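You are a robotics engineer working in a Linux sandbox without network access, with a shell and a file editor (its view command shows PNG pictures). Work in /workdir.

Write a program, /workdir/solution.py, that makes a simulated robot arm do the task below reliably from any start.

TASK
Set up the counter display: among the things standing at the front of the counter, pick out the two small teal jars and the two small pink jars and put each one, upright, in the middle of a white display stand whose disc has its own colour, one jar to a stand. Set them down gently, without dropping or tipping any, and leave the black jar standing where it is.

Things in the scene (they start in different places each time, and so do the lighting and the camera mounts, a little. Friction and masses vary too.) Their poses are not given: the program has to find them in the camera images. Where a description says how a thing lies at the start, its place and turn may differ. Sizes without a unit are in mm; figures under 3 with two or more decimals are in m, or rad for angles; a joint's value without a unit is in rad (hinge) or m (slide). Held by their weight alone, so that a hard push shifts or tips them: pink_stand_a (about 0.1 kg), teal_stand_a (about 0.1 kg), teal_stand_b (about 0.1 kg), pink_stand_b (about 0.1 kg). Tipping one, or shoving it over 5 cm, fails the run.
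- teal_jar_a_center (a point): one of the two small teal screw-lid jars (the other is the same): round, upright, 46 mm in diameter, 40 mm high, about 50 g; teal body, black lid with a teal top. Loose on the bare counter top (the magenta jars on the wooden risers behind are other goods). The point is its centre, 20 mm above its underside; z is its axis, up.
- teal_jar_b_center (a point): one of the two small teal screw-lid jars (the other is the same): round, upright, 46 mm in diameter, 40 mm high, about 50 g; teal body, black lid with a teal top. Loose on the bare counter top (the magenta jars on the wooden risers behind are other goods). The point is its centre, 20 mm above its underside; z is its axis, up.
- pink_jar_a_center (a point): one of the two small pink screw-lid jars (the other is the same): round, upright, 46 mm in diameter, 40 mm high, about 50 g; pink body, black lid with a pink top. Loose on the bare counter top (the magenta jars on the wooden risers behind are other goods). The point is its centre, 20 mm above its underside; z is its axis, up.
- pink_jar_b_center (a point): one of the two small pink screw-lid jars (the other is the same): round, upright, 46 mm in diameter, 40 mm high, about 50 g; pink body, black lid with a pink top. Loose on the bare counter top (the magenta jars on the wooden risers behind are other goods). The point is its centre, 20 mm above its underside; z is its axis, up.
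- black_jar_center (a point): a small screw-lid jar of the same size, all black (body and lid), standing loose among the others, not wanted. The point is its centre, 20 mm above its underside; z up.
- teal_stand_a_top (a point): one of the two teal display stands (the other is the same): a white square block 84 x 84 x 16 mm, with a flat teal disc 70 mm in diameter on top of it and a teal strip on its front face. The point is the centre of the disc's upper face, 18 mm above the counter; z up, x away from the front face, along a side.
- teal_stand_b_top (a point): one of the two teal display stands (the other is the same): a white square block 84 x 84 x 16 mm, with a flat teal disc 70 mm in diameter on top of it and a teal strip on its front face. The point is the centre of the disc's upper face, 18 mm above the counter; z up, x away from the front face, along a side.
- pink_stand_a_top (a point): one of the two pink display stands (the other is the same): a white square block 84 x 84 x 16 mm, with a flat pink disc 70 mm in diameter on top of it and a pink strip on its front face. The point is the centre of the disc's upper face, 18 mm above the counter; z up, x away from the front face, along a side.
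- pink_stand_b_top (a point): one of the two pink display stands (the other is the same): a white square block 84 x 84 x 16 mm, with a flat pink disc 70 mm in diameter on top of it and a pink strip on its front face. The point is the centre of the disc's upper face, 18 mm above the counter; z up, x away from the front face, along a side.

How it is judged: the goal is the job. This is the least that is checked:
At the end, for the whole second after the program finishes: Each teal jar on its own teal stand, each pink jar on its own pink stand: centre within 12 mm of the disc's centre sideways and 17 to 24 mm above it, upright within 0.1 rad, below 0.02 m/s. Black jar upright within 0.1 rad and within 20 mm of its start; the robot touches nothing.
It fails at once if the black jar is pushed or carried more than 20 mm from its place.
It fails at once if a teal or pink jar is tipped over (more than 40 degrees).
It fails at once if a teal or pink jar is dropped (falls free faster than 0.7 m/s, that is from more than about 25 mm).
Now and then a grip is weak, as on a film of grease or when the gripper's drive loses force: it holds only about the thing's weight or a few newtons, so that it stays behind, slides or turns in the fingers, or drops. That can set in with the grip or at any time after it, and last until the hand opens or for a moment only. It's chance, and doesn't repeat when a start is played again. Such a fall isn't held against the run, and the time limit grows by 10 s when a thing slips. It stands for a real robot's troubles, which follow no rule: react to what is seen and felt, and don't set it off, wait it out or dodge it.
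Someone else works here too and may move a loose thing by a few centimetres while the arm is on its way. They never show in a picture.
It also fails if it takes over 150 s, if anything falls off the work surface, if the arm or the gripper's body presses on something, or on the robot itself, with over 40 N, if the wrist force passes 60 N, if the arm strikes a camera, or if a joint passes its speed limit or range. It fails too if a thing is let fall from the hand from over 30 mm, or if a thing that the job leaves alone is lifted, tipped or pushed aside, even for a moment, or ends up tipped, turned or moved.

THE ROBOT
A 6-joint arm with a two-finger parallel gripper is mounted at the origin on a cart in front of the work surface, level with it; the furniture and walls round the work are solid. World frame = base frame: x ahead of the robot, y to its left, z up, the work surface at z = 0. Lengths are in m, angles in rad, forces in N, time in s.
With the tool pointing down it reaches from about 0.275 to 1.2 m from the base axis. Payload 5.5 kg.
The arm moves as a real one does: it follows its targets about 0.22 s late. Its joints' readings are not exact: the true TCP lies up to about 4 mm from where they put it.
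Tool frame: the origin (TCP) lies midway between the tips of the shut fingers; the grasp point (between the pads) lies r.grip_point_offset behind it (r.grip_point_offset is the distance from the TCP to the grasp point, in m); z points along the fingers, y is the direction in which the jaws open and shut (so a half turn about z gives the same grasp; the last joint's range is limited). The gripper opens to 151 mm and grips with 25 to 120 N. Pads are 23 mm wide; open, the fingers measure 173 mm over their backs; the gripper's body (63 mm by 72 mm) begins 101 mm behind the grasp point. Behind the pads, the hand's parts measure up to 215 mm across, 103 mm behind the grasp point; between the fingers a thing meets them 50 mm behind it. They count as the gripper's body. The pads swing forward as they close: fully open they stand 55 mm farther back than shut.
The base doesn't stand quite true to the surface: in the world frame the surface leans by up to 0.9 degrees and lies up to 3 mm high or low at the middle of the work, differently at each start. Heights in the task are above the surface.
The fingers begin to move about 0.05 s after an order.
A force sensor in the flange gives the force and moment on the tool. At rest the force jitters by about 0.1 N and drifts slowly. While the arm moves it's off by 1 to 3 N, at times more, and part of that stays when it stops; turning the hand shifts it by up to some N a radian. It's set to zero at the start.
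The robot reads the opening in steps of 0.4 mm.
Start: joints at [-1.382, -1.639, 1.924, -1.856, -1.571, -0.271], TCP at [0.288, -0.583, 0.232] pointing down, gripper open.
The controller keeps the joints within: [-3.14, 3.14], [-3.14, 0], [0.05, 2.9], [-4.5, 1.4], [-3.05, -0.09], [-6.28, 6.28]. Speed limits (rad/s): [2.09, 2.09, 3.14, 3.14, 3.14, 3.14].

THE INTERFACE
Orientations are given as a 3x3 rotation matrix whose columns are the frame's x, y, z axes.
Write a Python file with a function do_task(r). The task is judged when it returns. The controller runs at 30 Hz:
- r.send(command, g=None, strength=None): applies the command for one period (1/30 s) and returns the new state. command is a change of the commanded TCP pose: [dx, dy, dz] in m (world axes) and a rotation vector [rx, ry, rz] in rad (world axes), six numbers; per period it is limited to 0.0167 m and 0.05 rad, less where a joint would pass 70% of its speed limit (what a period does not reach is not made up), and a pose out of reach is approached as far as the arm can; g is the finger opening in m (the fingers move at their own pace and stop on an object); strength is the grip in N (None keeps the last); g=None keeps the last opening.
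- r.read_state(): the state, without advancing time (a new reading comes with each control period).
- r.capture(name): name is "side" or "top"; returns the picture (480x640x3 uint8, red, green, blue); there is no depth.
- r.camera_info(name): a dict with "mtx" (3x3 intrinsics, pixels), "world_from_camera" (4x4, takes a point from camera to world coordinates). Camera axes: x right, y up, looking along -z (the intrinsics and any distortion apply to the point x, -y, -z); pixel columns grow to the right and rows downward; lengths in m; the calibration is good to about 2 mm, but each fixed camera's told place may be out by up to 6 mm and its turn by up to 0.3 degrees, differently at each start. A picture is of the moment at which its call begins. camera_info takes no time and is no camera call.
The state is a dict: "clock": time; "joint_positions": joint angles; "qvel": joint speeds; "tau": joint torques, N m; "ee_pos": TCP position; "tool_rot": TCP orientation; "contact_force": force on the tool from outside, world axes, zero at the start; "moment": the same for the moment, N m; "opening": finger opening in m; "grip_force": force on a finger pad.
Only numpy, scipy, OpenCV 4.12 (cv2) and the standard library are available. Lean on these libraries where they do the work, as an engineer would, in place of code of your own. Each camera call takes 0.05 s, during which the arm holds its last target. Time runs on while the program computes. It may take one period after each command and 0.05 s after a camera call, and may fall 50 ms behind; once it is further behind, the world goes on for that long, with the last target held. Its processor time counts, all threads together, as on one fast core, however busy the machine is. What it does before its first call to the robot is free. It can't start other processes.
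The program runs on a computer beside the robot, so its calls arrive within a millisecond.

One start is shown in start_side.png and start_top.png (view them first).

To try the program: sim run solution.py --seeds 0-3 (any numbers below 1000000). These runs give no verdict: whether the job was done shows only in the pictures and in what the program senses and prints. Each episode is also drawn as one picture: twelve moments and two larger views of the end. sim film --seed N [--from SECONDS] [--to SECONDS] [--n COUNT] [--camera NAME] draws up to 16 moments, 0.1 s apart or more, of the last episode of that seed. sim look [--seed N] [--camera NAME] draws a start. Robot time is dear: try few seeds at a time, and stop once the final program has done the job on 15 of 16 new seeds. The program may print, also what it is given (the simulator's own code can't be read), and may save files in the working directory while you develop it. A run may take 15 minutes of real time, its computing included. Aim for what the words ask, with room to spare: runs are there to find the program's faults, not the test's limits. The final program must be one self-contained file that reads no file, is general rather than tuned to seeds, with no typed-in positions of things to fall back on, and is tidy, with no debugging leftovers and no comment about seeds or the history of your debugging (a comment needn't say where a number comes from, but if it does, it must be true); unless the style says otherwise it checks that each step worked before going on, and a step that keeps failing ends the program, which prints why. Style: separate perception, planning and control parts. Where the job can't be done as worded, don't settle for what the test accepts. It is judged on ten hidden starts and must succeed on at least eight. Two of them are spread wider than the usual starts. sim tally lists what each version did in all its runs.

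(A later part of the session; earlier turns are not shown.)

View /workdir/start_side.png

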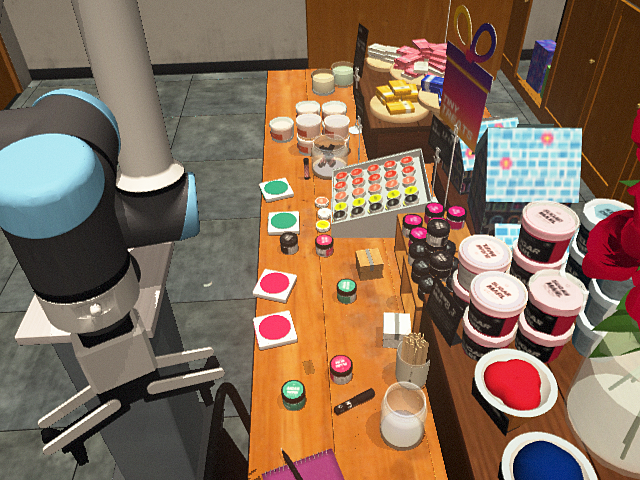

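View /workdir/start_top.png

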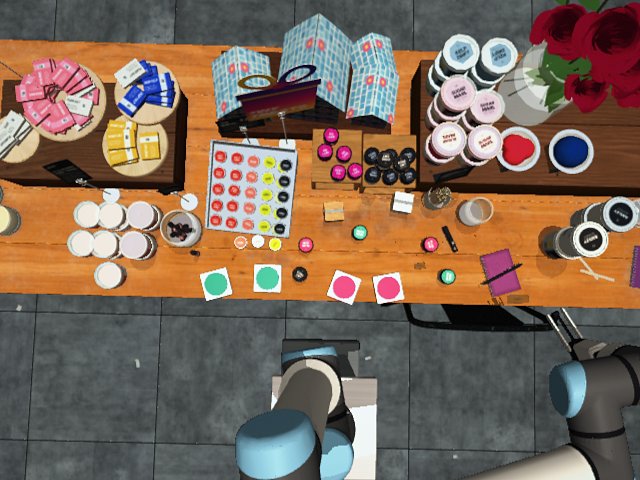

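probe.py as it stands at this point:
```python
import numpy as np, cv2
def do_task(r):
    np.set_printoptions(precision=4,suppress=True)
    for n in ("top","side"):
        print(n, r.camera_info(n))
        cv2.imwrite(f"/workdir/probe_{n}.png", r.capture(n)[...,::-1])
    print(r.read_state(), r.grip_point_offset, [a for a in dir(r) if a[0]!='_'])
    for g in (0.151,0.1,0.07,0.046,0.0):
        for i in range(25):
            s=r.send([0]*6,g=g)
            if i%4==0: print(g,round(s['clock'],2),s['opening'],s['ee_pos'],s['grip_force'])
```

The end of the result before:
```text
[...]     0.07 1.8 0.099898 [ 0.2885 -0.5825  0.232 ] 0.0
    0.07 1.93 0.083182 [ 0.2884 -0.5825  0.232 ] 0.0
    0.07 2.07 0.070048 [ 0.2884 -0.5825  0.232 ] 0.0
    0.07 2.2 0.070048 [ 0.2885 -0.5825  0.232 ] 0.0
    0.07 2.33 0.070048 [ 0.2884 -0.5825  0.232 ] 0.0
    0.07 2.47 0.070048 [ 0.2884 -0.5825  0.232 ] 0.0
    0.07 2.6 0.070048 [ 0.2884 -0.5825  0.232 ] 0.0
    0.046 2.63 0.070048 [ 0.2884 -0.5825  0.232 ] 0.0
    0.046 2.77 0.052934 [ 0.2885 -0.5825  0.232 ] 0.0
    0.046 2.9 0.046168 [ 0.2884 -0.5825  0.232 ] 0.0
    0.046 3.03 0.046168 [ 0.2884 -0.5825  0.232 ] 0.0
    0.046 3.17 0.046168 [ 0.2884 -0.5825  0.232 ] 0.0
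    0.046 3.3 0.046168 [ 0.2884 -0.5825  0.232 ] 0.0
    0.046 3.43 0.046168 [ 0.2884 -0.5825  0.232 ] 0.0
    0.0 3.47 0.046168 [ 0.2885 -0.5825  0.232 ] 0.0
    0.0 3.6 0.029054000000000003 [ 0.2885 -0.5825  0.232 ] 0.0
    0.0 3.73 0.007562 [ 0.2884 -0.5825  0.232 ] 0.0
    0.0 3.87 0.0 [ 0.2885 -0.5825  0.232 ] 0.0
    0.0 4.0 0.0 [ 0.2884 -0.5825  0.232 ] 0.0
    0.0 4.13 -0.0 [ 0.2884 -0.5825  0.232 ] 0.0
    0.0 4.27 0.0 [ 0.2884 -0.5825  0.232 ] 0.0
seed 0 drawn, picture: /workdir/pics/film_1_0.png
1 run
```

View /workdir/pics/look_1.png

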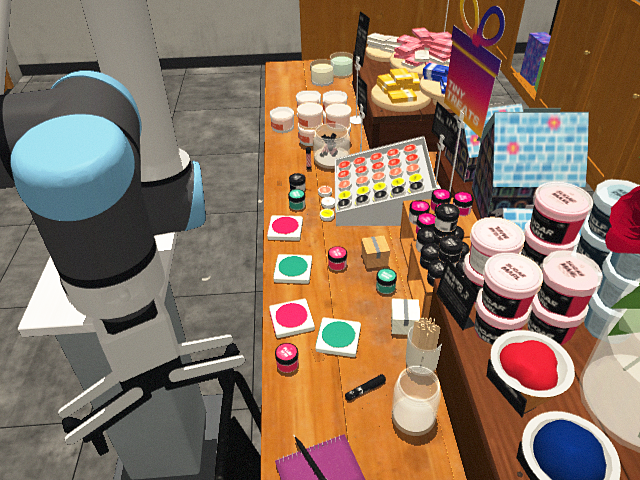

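```bash
cd /workdir; python3 -c "
import cv2,numpy as np
T=[cv2.resize(cv2.imread(f'pics/look_{i}.png')[160:330,160:530],None,fx=1.7,fy=1.7,interpolation=cv2.INTER_CUBIC) for i in range(7,19)]
cv2.imwrite('m_top.png',np.vstack([np.hstack(T[i:i+3]) for i in range(0,12,3)]))
T=[cv2.resize(cv2.imread(f'pics/look_{i}.png')[130:450,220:460],None,fx=1.6,fy=1.6,interpolation=cv2.INTER_CUBIC) for i in list(range(1,7))+list(range(19,25))]
cv2.imwrite('m_side.png',np.vstack([np.hstack(T[i:i+4]) for i in range(0,12,4)]))
"
```

View /workdir/m_top.png

View /workdir/m_side.png

View /workdir/pics/film_1_0.png

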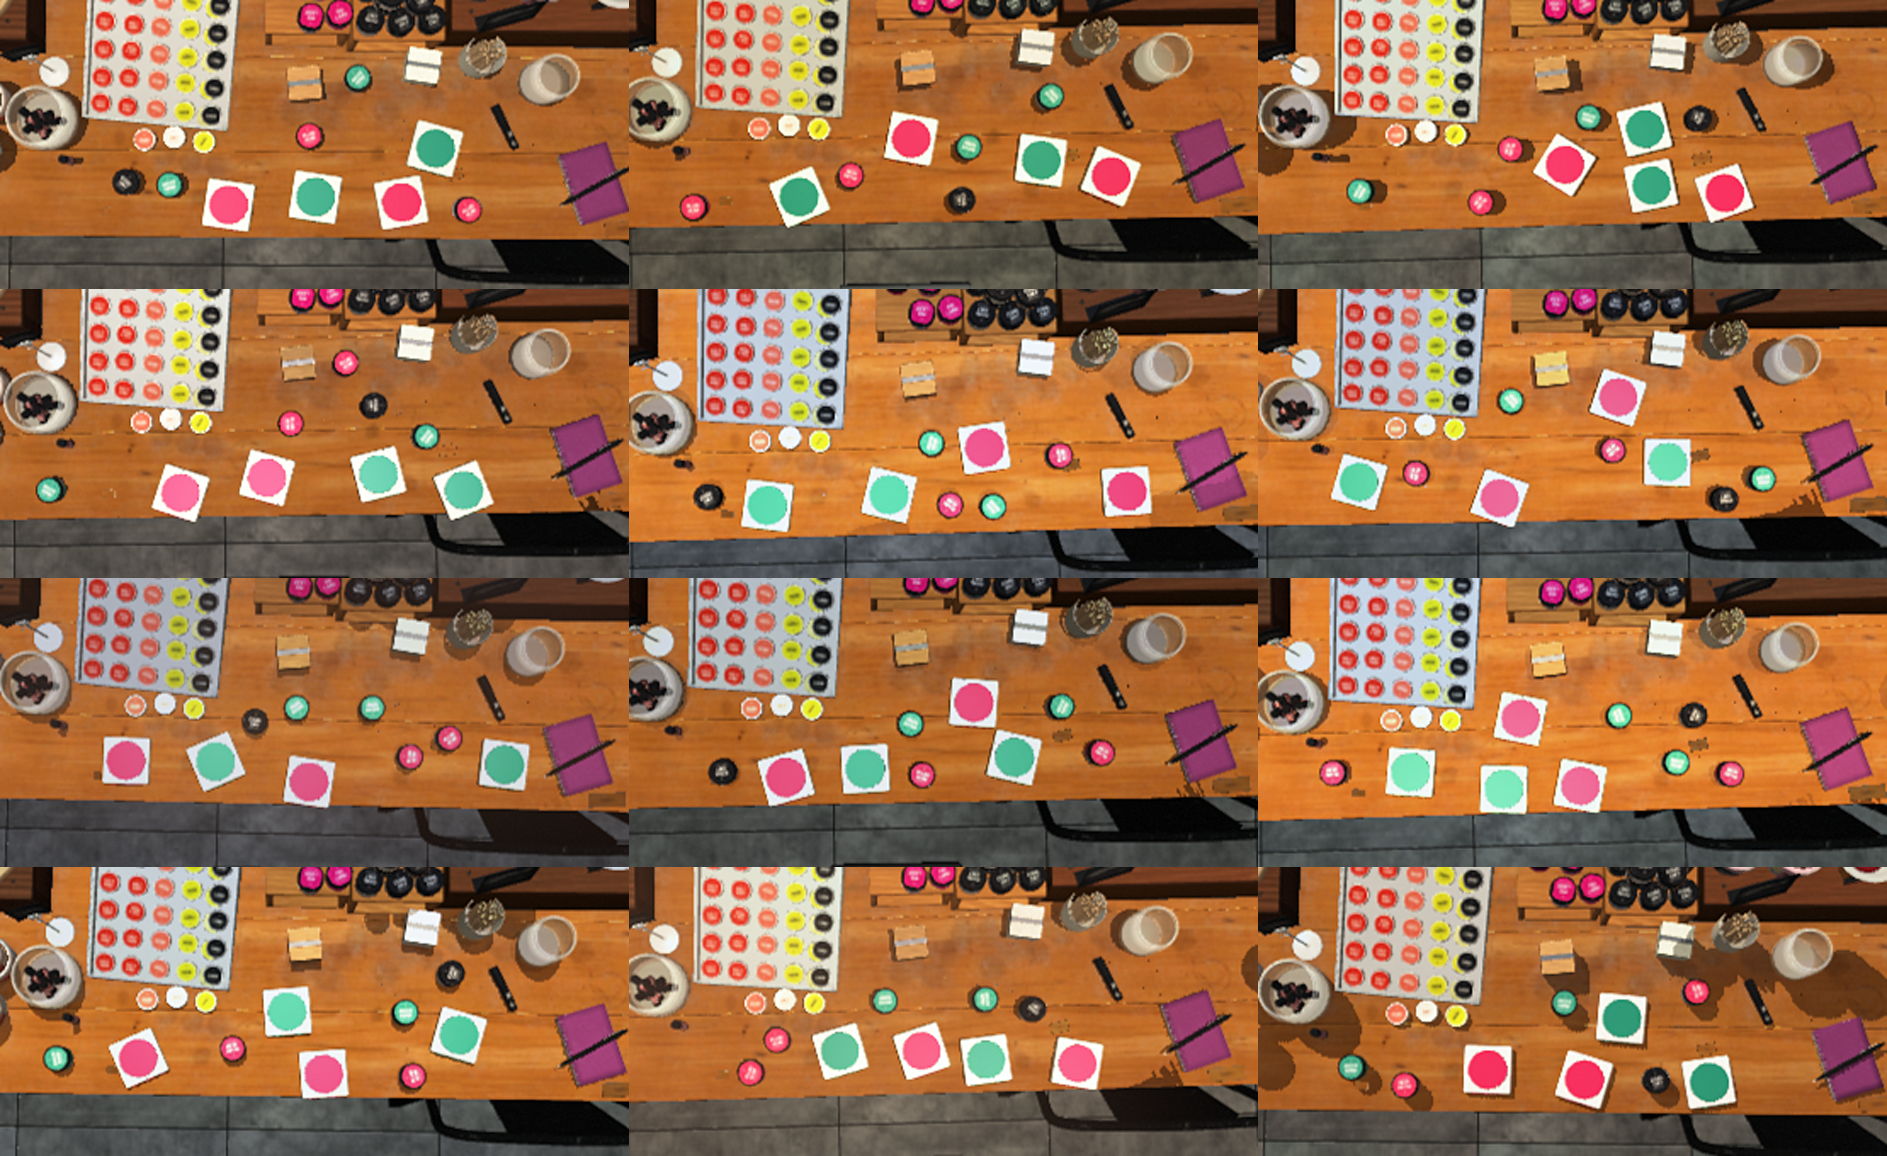

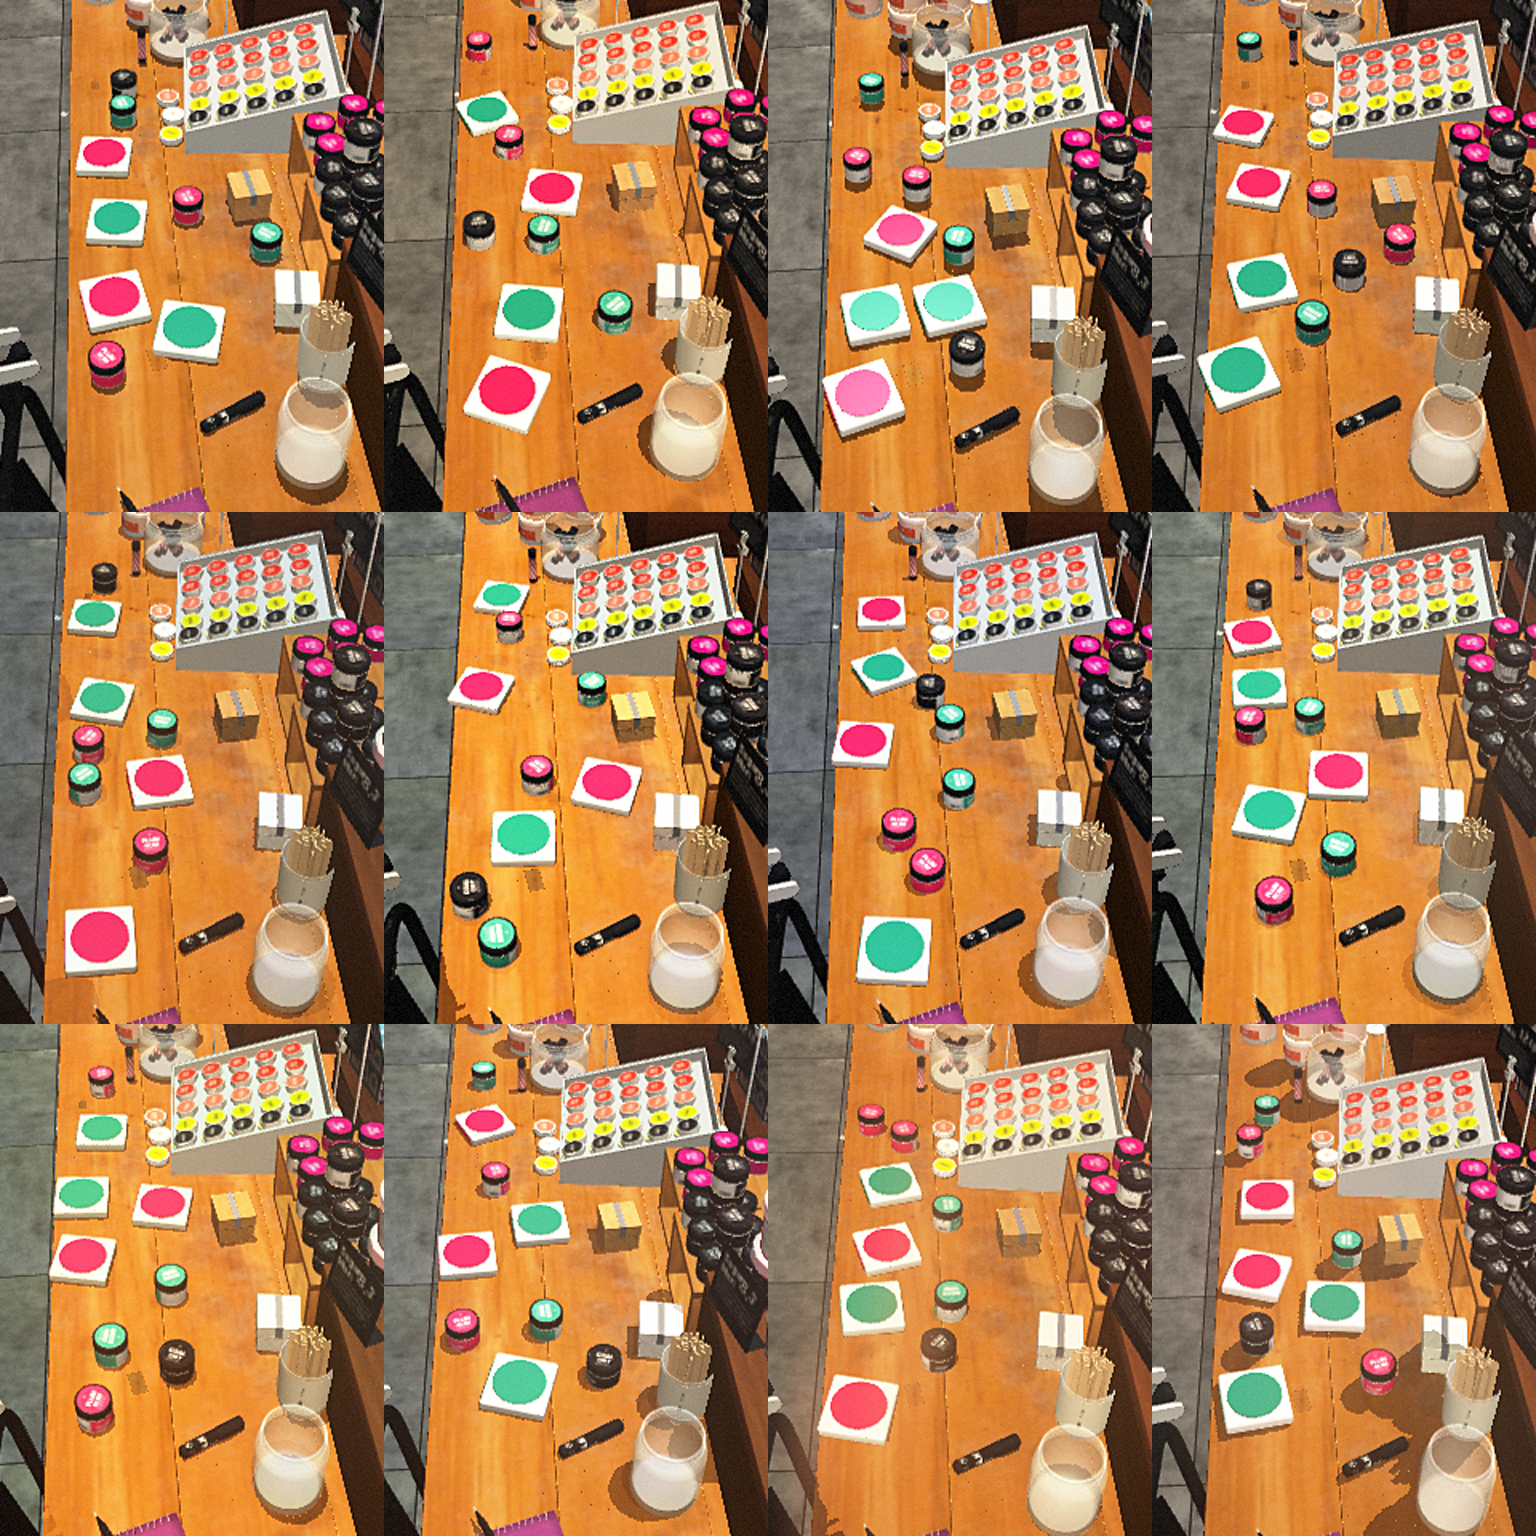

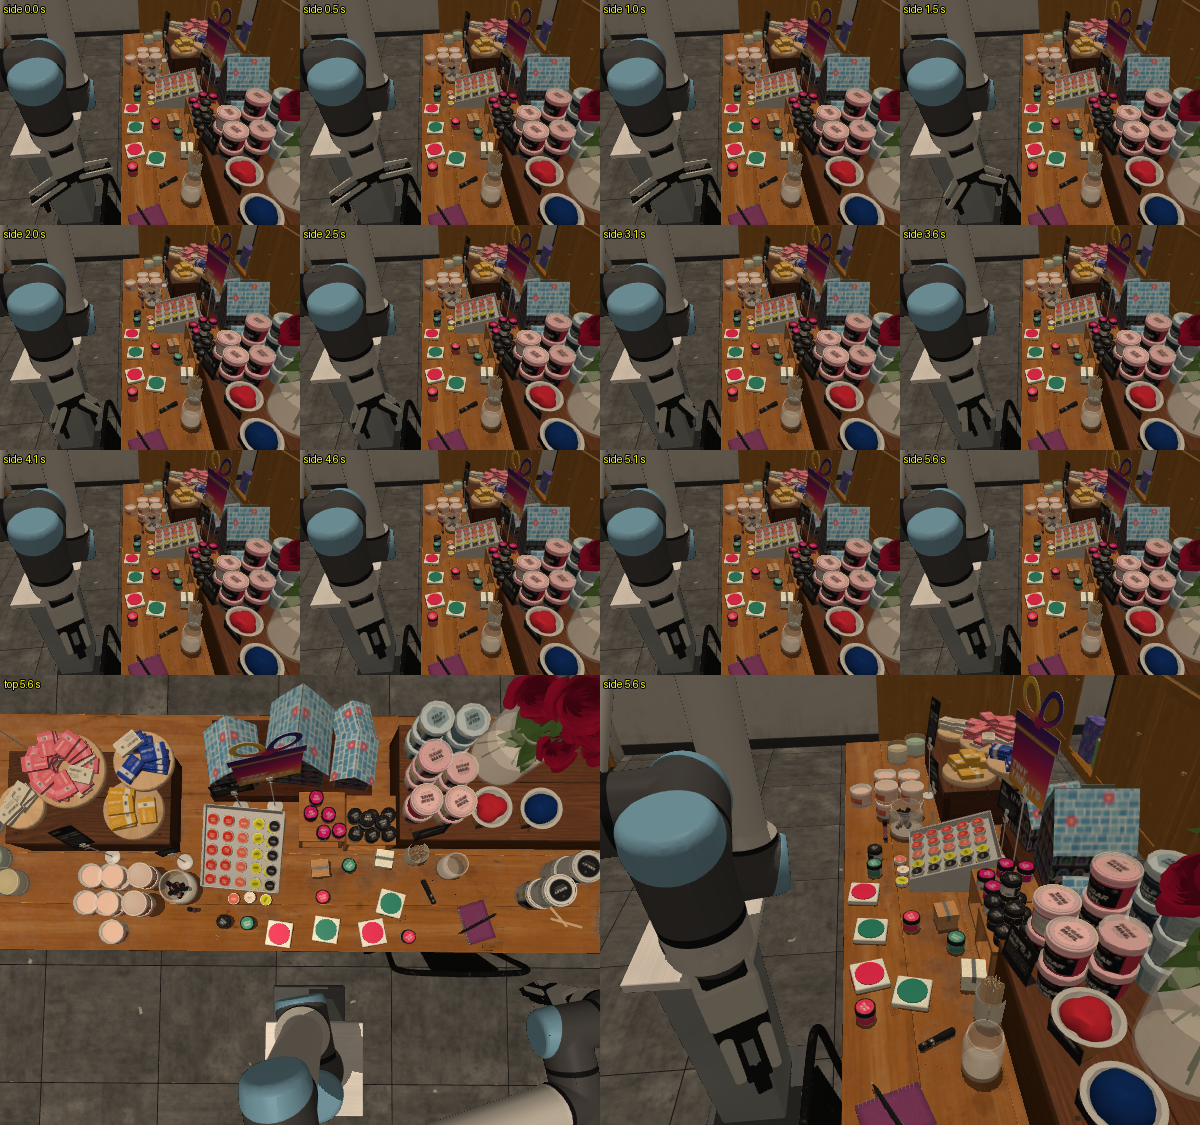

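```bash
cd /workdir; mkdir -p data; cat > probe.py <<'E'
import numpy as np, pickle, glob
def do_task(r):
    d={n:(r.camera_info(n),[r.capture(n) for _ in range(2)]) for n in ("top","side")}
    pickle.dump(d,open("/workdir/data/s_%.5f.pkl"%d['top'][0]['world_from_camera'][0,3],"wb"))
    print(d['top'][0]['world_from_camera'][:3,3], d['side'][0]['world_from_camera'][:3,3],list(d['top'][0]))
E
sim run probe.py --seeds 0-11 | grep -v -e peaks -e printed -e drawn; ls data
python3 -c "
import cv2,numpy as np
a=cv2.resize(cv2.imread('probe_top.png')[190:305,215:455],None,fx=6,fy=6,interpolation=cv2.INTER_NEAREST)
b=cv2.resize(cv2.imread('probe_side.png')[220:380,220:460],None,fx=6,fy=6,interpolation=cv2.INTER_NEAREST)
cv2.imwrite('z.png',np.vstack([a,b]))"
```

View /workdir/z.png

```text
seed 0: ran (1.5 s)
    [0.46024552 0.03891024 1.54763172] [ 0.46951944 -0.97576022  0.89887256] ['mtx', 'world_from_camera']
seed 1: ran (1.5 s)
    [0.47875635 0.04240608 1.54110821] [ 0.49840703 -0.96246516  0.92905981] ['mtx', 'world_from_camera']
seed 2: ran (1.5 s)
    [0.44175048 0.0172886  1.56828789] [ 0.4895258  -0.97782672  0.91164661] ['mtx', 'world_from_camera']
seed 3: ran (1.5 s)
    [0.43787589 0.02644218 1.56039981] [ 0.45527178 -0.97469075  0.91167473] ['mtx', 'world_from_camera']
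seed 4: ran (1.5 s)
    [0.47536346 0.04341776 1.54055375] [ 0.48410394 -0.95949171  0.93448767] ['mtx', 'world_from_camera']
seed 5: ran (1.5 s)
    [0.43666689 0.01933939 1.5660719 ] [ 0.4980741  -0.98510796  0.89973001] ['mtx', 'world_from_camera']
seed 6: ran (1.5 s)
    [0.46078951 0.01671334 1.57117978] [ 0.48207452 -0.97570556  0.92925556] ['mtx', 'world_from_camera']
seed 7: ran (1.5 s)
    [0.45013292 0.03133815 1.53796338] [ 0.46480464 -0.99811757  0.88722713] ['mtx', 'world_from_camera']
seed 8: ran (1.5 s)
    [0.44323848 0.04793027 1.55909014] [ 0.50260096 -0.95896879  0.92276651] ['mtx', 'world_from_camera']
seed 9: ran (1.5 s)
    [0.44960598 0.04312211 1.56443405] [ 0.49727686 -0.98305964  0.91668592] ['mtx', 'world_from_camera']
seed 10: ran (1.5 s)
    [0.46486947 0.02686622 1.57309969] [ 0.49309676 -0.95310721  0.90088823] ['mtx', 'world_from_camera']
seed 11: ran (1.5 s)
    [0.42817857 0.04561282 1.53491983] [ 0.46924256 -0.96643418  0.91145192] ['mtx', 'world_from_camera']
12 run
s_0.42818.pkl
s_0.43667.pkl
s_0.43788.pkl
s_0.44175.pkl
s_0.44324.pkl
s_0.44961.pkl
s_0.45013.pkl
s_0.46025.pkl
s_0.46079.pkl
s_0.46487.pkl
s_0.47536.pkl
s_0.47876.pkl
```

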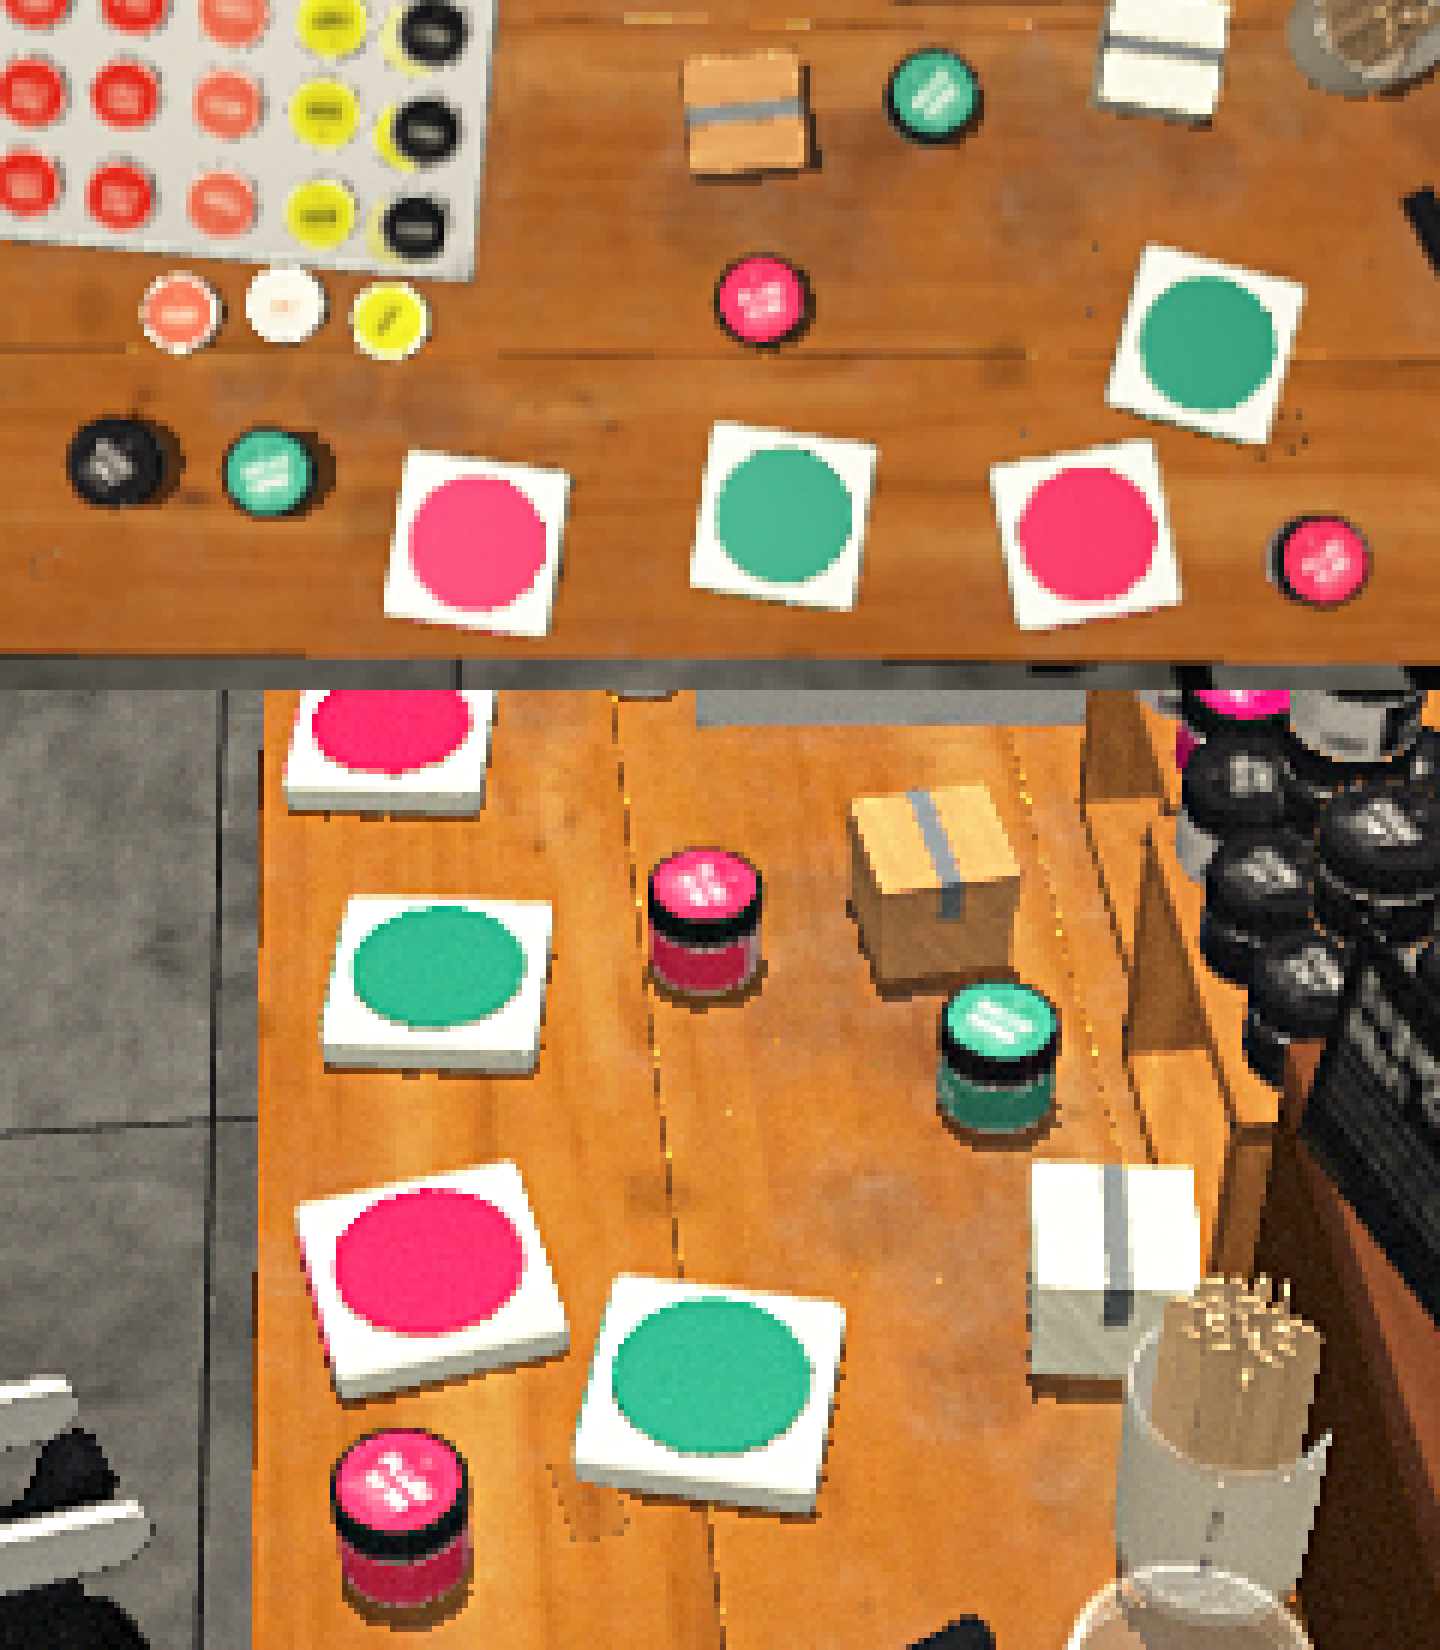

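```bash
cd /workdir; cat > dev0.py <<'E'
import numpy as np,cv2,pickle,glob
def rect(info,img,z,x0=.25,x1=.85,y0=-.6,y1=.6,res=.001):
    T=np.linalg.inv(info['world_from_camera']); P=info['mtx']@np.diag([1,-1,-1])@T[:3]
    A=np.array([[0,-res,x1],[-res,0,y1],[0,0,z],[0,0,1]])
    return cv2.warpPerspective(img,P@A,(int((y1-y0)/res),int((x1-x0)/res)),flags=cv2.INTER_LINEAR|cv2.WARP_INVERSE_MAP)
F=sorted(glob.glob('data/s_*.pkl'))
d=pickle.load(open(F[9],'rb'))
cv2.imwrite('z.png',np.vstack([rect(d[n][0],d[n][1][0],.04) for n in('top','side')])[...,::-1])
for f in F:
    d=pickle.load(open(f,'rb'))
    for n in('top','side'):
        im=rect(d[n][0],d[n][1][0],.04)
        h=cv2.cvtColor(im,cv2.COLOR_RGB2HSV_FULL); H=h[...,0]*360./256
        out=[]
        for nm,m in(('T',(H>100)&(H<190)),('P',(H>300)|(H<10))):
            m=(m&(h[...,1]>70)&(h[...,2]>90)).astype(np.uint8)
            m=cv2.morphologyEx(m,cv2.MORPH_OPEN,np.ones((3,3)))
            k,l,st,c=cv2.connectedComponentsWithStats(m)
            for i in range(1,k):
                if st[i,4]>500 and (c[i,1]>290 or nm=='T'): out.append('%s%d:%d/%d/%d'%(nm,st[i,4],np.median((H[l==i]+60)%360)-60,np.median(h[l==i][:,1]),np.median(h[l==i][:,2])))
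        print(n,' '.join(out))
    print('noise',np.std(d['top'][1][0].astype(float)-d['top'][1][1])/1.41)
E
python3 dev0.py
```

View /workdir/z.png

```text
top T1023:157/140/173 T3480:160/175/153 T997:157/138/171 T3492:160/176/152 P5860:-33/153/137 P3669:-14/204/247 P3947:-33/153/137 P3684:-14/205/247 P1458:-11/182/247
side T844:151/107/214 T3449:150/125/187 T899:153/109/211 T3481:153/137/184 T637:142/90/130 P3287:-30/147/176 P658:7/108/185 P3676:-14/190/254 P3666:-14/187/254 P1091:-30/147/163 P1405:-14/160/254 P528:-5/139/209
noise 0.7089097418011694
top T1011:154/133/220 T3496:156/133/226 T3597:156/145/215 T978:153/133/216 P5657:-29/156/175 P1197:-18/163/237 P1240:-18/163/237 P4680:-29/155/176 P3515:-21/142/237
side T985:154/129/239 T3622:157/187/217 T3710:157/188/214 T944:156/135/237 P3980:-28/156/215 P1177:-19/166/254 P516:5/124/160 P1252:-18/162/254 P1783:-29/156/216 P3748:-19/202/254
noise 0.702627223107115
top T1021:158/137/195 T3404:160/122/213 T1020:158/137/191 T3411:160/134/198 P1397:-15/174/253 P5689:-35/151/143 P4696:-35/150/145 P3504:-21/137/253 P3504:-19/141/253
side T973:158/146/215 T3470:160/188/184 T3477:160/186/186 T962:158/135/213 P1235:-16/178/254 P4581:-33/151/175 P661:1/105/128 P3618:-16/210/254 P2374:-35/151/177 P3622:-16/212/254
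noise 0.6989679263236067
top T1048:156/136/186 T3505:158/172/167 T3506:158/171/168 T1028:156/136/197 P5655:-30/153/149 P1460:-12/179/250 P3665:-14/195/250 P4521:-32/153/150 P3675:-14/204/250 P1440:-12/178/250
side T1033:160/142/235 T3499:163/125/239 T3502:163/126/239 T1028:158/138/224 T933:158/155/104 P3634:-35/150/186 P1272:-19/173/255 P3627:-22/159/255 P719:2/106/149 P1273:-35/149/187 P3490:-26/121/255 P1300:-18/173/255
noise 0.6973894139886077
top T1000:150/131/223 T3527:154/119/234 T1002:150/129/222 T3512:154/117/235 P3530:-19/141/241 P5833:-25/157/182 P4771:-26/156/184 P1191:-16/162/240 P3542:-19/139/241 P1210:-15/165/240
side T843:143/107/233 T3506:147/146/207 T846:144/111/233 T3521:147/145/208 P3567:-12/179/254 P4572:-23/154/213 P1190:-11/152/253 P2221:-25/155/214 P3575:-12/180/254 P1148:-14/164/254
noise 0.693094379439537
top T3512:158/135/219 T1043:157/136/210 T3593:158/149/203 T1020:156/134/199 P5867:-32/153/160 P4752:-33/153/161 P1293:-16/168/242 P3609:-19/165/241 P3606:-19/157/242 P1307:-16/171/241
side T3501:156/152/204 T912:156/119/233 T3523:156/152/204 T569:140/85/102 T906:156/109/233 P4825:-32/149/197 P589:7/110/158 P1233:-18/158/254 P2624:-33/150/198 P3671:-18/194/254 P3665:-18/191/254 P768:-4/165/172 P1188:-18/163/254
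noise 0.6984407103840043
top T999:157/141/186 T1041:158/139/194 T3582:158/149/187 T3565:160/141/196 P3640:-18/170/231 P5576:-33/154/141 P4587:-33/154/141 P1318:-15/175/231 P3663:-18/167/231 P1288:-16/173/231
side T977:160/139/234 T978:160/129/236 T3624:163/191/207 T3637:161/185/207 P3668:-19/193/254 P4799:-35/150/194 P657:7/110/148 P1125:-21/173/254 P2646:-36/150/196 P3743:-19/200/254 P1227:-21/168/254 P558:-9/202/139
noise 0.7242257189771204
top T1032:157/137/180 T3488:158/164/166 T1046:157/135/194 T3478:158/150/182 P5755:-32/150/139 P4624:-33/150/141 P3672:-14/191/250 P3615:-15/172/253 P1449:-11/181/248
side T1035:158/141/218 T677:158/152/100 T3552:161/181/193 T1059:158/138/216 T879:158/153/100 T3591:161/187/189 P1307:-18/174/255 P917:-9/201/168 P4645:-35/149/177 P697:2/106/148 P3665:-18/204/254 P2274:-35/148/179 P3743:-18/209/254 P666:-11/200/166 P1217:-18/178/254
noise 0.6940484786625273
top T972:157/119/192 T998:157/120/196 T3584:158/141/175 T3561:160/129/197 P5894:-32/147/147 P1323:-16/163/221 P1295:-16/162/221 P4783:-33/148/146 P3703:-19/160/222 P3666:-21/155/221
side T1024:163/148/227 T1022:163/146/227 T3635:163/188/198 T3626:164/196/194 P4605:-39/153/183 P1218:-21/177/253 P682:-11/207/175 P764:0/103/159 P754:-11/189/176 P1194:-21/177/253 P3785:-21/212/253 P2328:-39/153/185 P3715:-21/210/253
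noise 0.7027437238025447
top T961:150/115/195 T1008:151/119/198 T3407:154/121/195 T3402:154/116/208 P5678:-30/153/153 P1478:-9/165/251 P3528:-15/151/251 P4687:-30/153/154 P3531:-15/155/251 P1532:-9/168/251
side T611:132/82/208 T627:132/85/205 T3464:136/100/179 T3386:129/86/180 P3440:-23/147/178 P1400:-7/154/254 P992:-1/169/223 P3714:-4/166/254 P1444:-23/148/177 P3691:-5/171/254 P1271:-2/176/216 P1449:-8/161/254
noise 0.6807345948153226
top T1012:157/135/226 T3544:160/143/226 T3568:160/148/221 T1013:157/135/226 P3605:-22/162/240 P5831:-33/153/175 P1194:-18/168/240 P4713:-32/153/154 P3648:-19/177/239 P1213:-19/163/240
side T944:153/124/226 T3615:154/163/193 T3640:156/167/192 T963:153/129/224 P3706:-15/195/251 P4193:-29/152/187 P1157:-15/169/251 P672:-2/170/163 P3680:-15/195/250 P1960:-29/152/164 P658:-2/153/161 P1216:-15/164/251
noise 0.6935422163190511
top T1011:151/135/181 T995:151/135/182 T3520:154/161/170 T3532:156/166/165 P3614:-12/192/248 P5775:-26/154/143 P3636:-12/196/247 P4650:-28/154/144 P1461:-9/180/248 P1460:-9/184/247
side T971:151/142/216 T965:151/140/217 T3517:157/188/185 T3487:157/189/185 P3643:-15/213/255 P5216:-28/155/180 P3627:-15/213/255 P664:-5/161/222 P1304:-12/178/255 P3123:-28/155/182 P1397:-12/173/255 P1088:-8/200/207
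noise 0.7035909420017129
```

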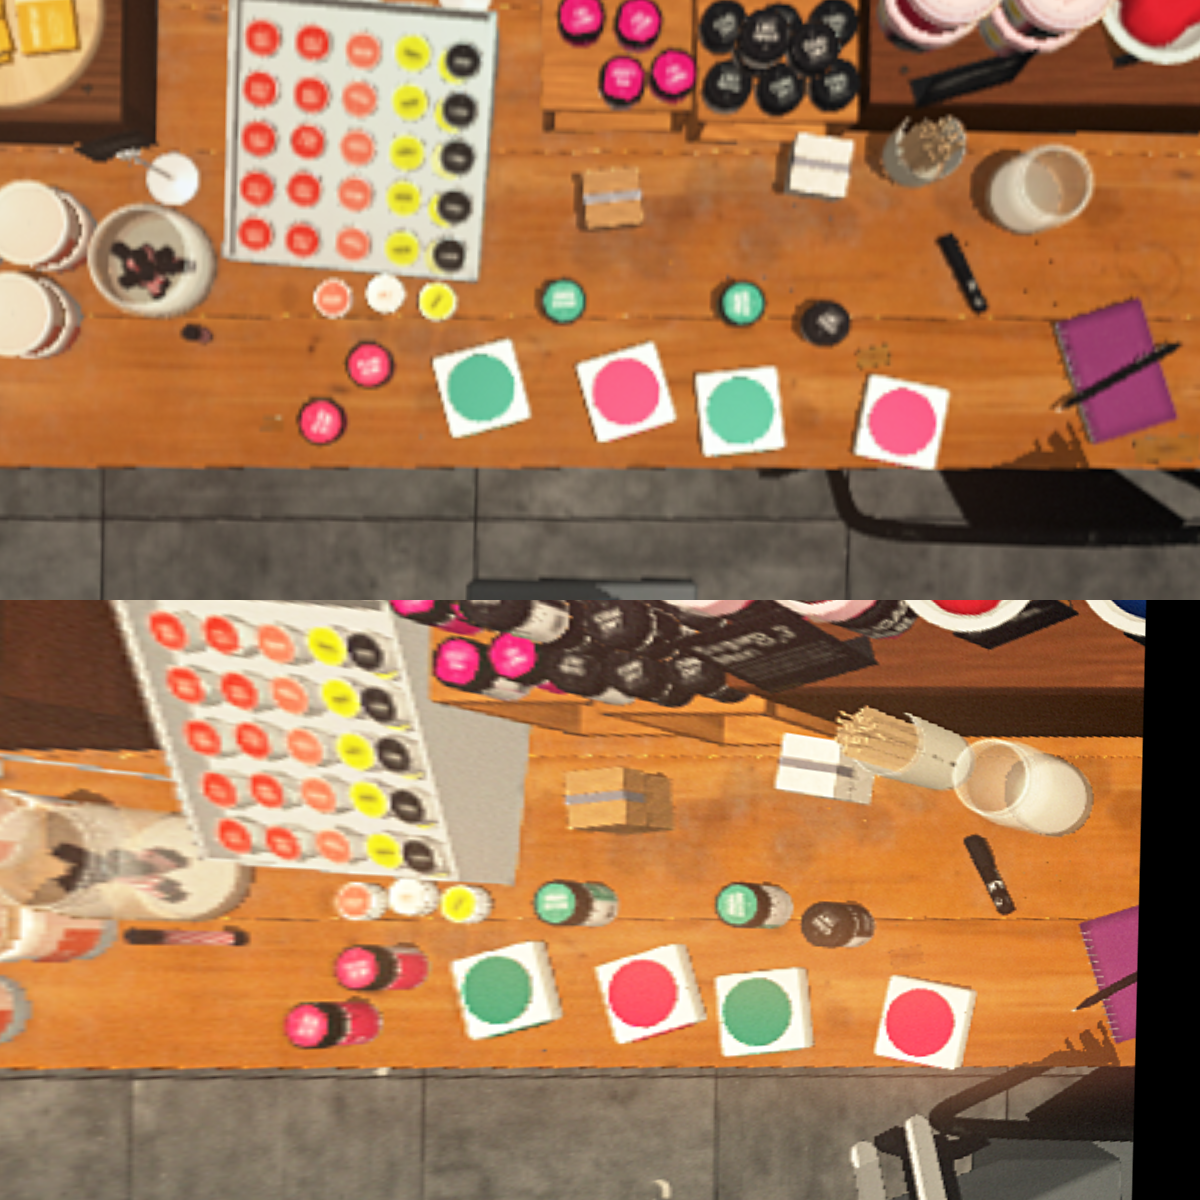

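```bash
cd /workdir; cat > dev1.py <<'E'
import numpy as np,cv2,pickle,glob
F=sorted(glob.glob('data/s_*.pkl'))
def wood(img):
    hsv=cv2.cvtColor(img.astype(np.float32)/255,cv2.COLOR_RGB2HSV)
    h,s,v=cv2.split(hsv)
    w=(h>15)&(h<42)&(s>.45)&(v>.22)
    return w,h,s,v
out=[]
for f in F:
    d=pickle.load(open(f,'rb'))
    im=d['top'][1][0][165:320,170:520]
    w,h,s,v=wood(im)
    g=im[...,1]; 
    fill=np.where(w,g,np.median(g[w])).astype(np.uint8)
    loc=cv2.medianBlur(fill,51)
    pale=g>1.2*loc
    o=im.copy(); o[~w]=(0,0,255); o[w&pale]=(0,255,255)
    out.append(cv2.resize(o,None,fx=1.8,fy=1.8,interpolation=cv2.INTER_NEAREST))
cv2.imwrite('z.png',np.vstack([np.hstack(out[i:i+3]) for i in range(0,12,3)])[...,::-1])
out=[]
for f in F:
    d=pickle.load(open(f,'rb'))
    im=d['side'][1][0][130:450,220:460]
    w,h,s,v=wood(im)
    o=im.copy(); o[~w]=(0,0,255)
    out.append(cv2.resize(o,None,fx=1.3,fy=1.3,interpolation=cv2.INTER_NEAREST))
cv2.imwrite('z2.png',np.vstack([np.hstack(out[i:i+6]) for i in range(0,12,6)])[...,::-1])
E
python3 dev1.py
```

View /workdir/z.png

View /workdir/z2.png

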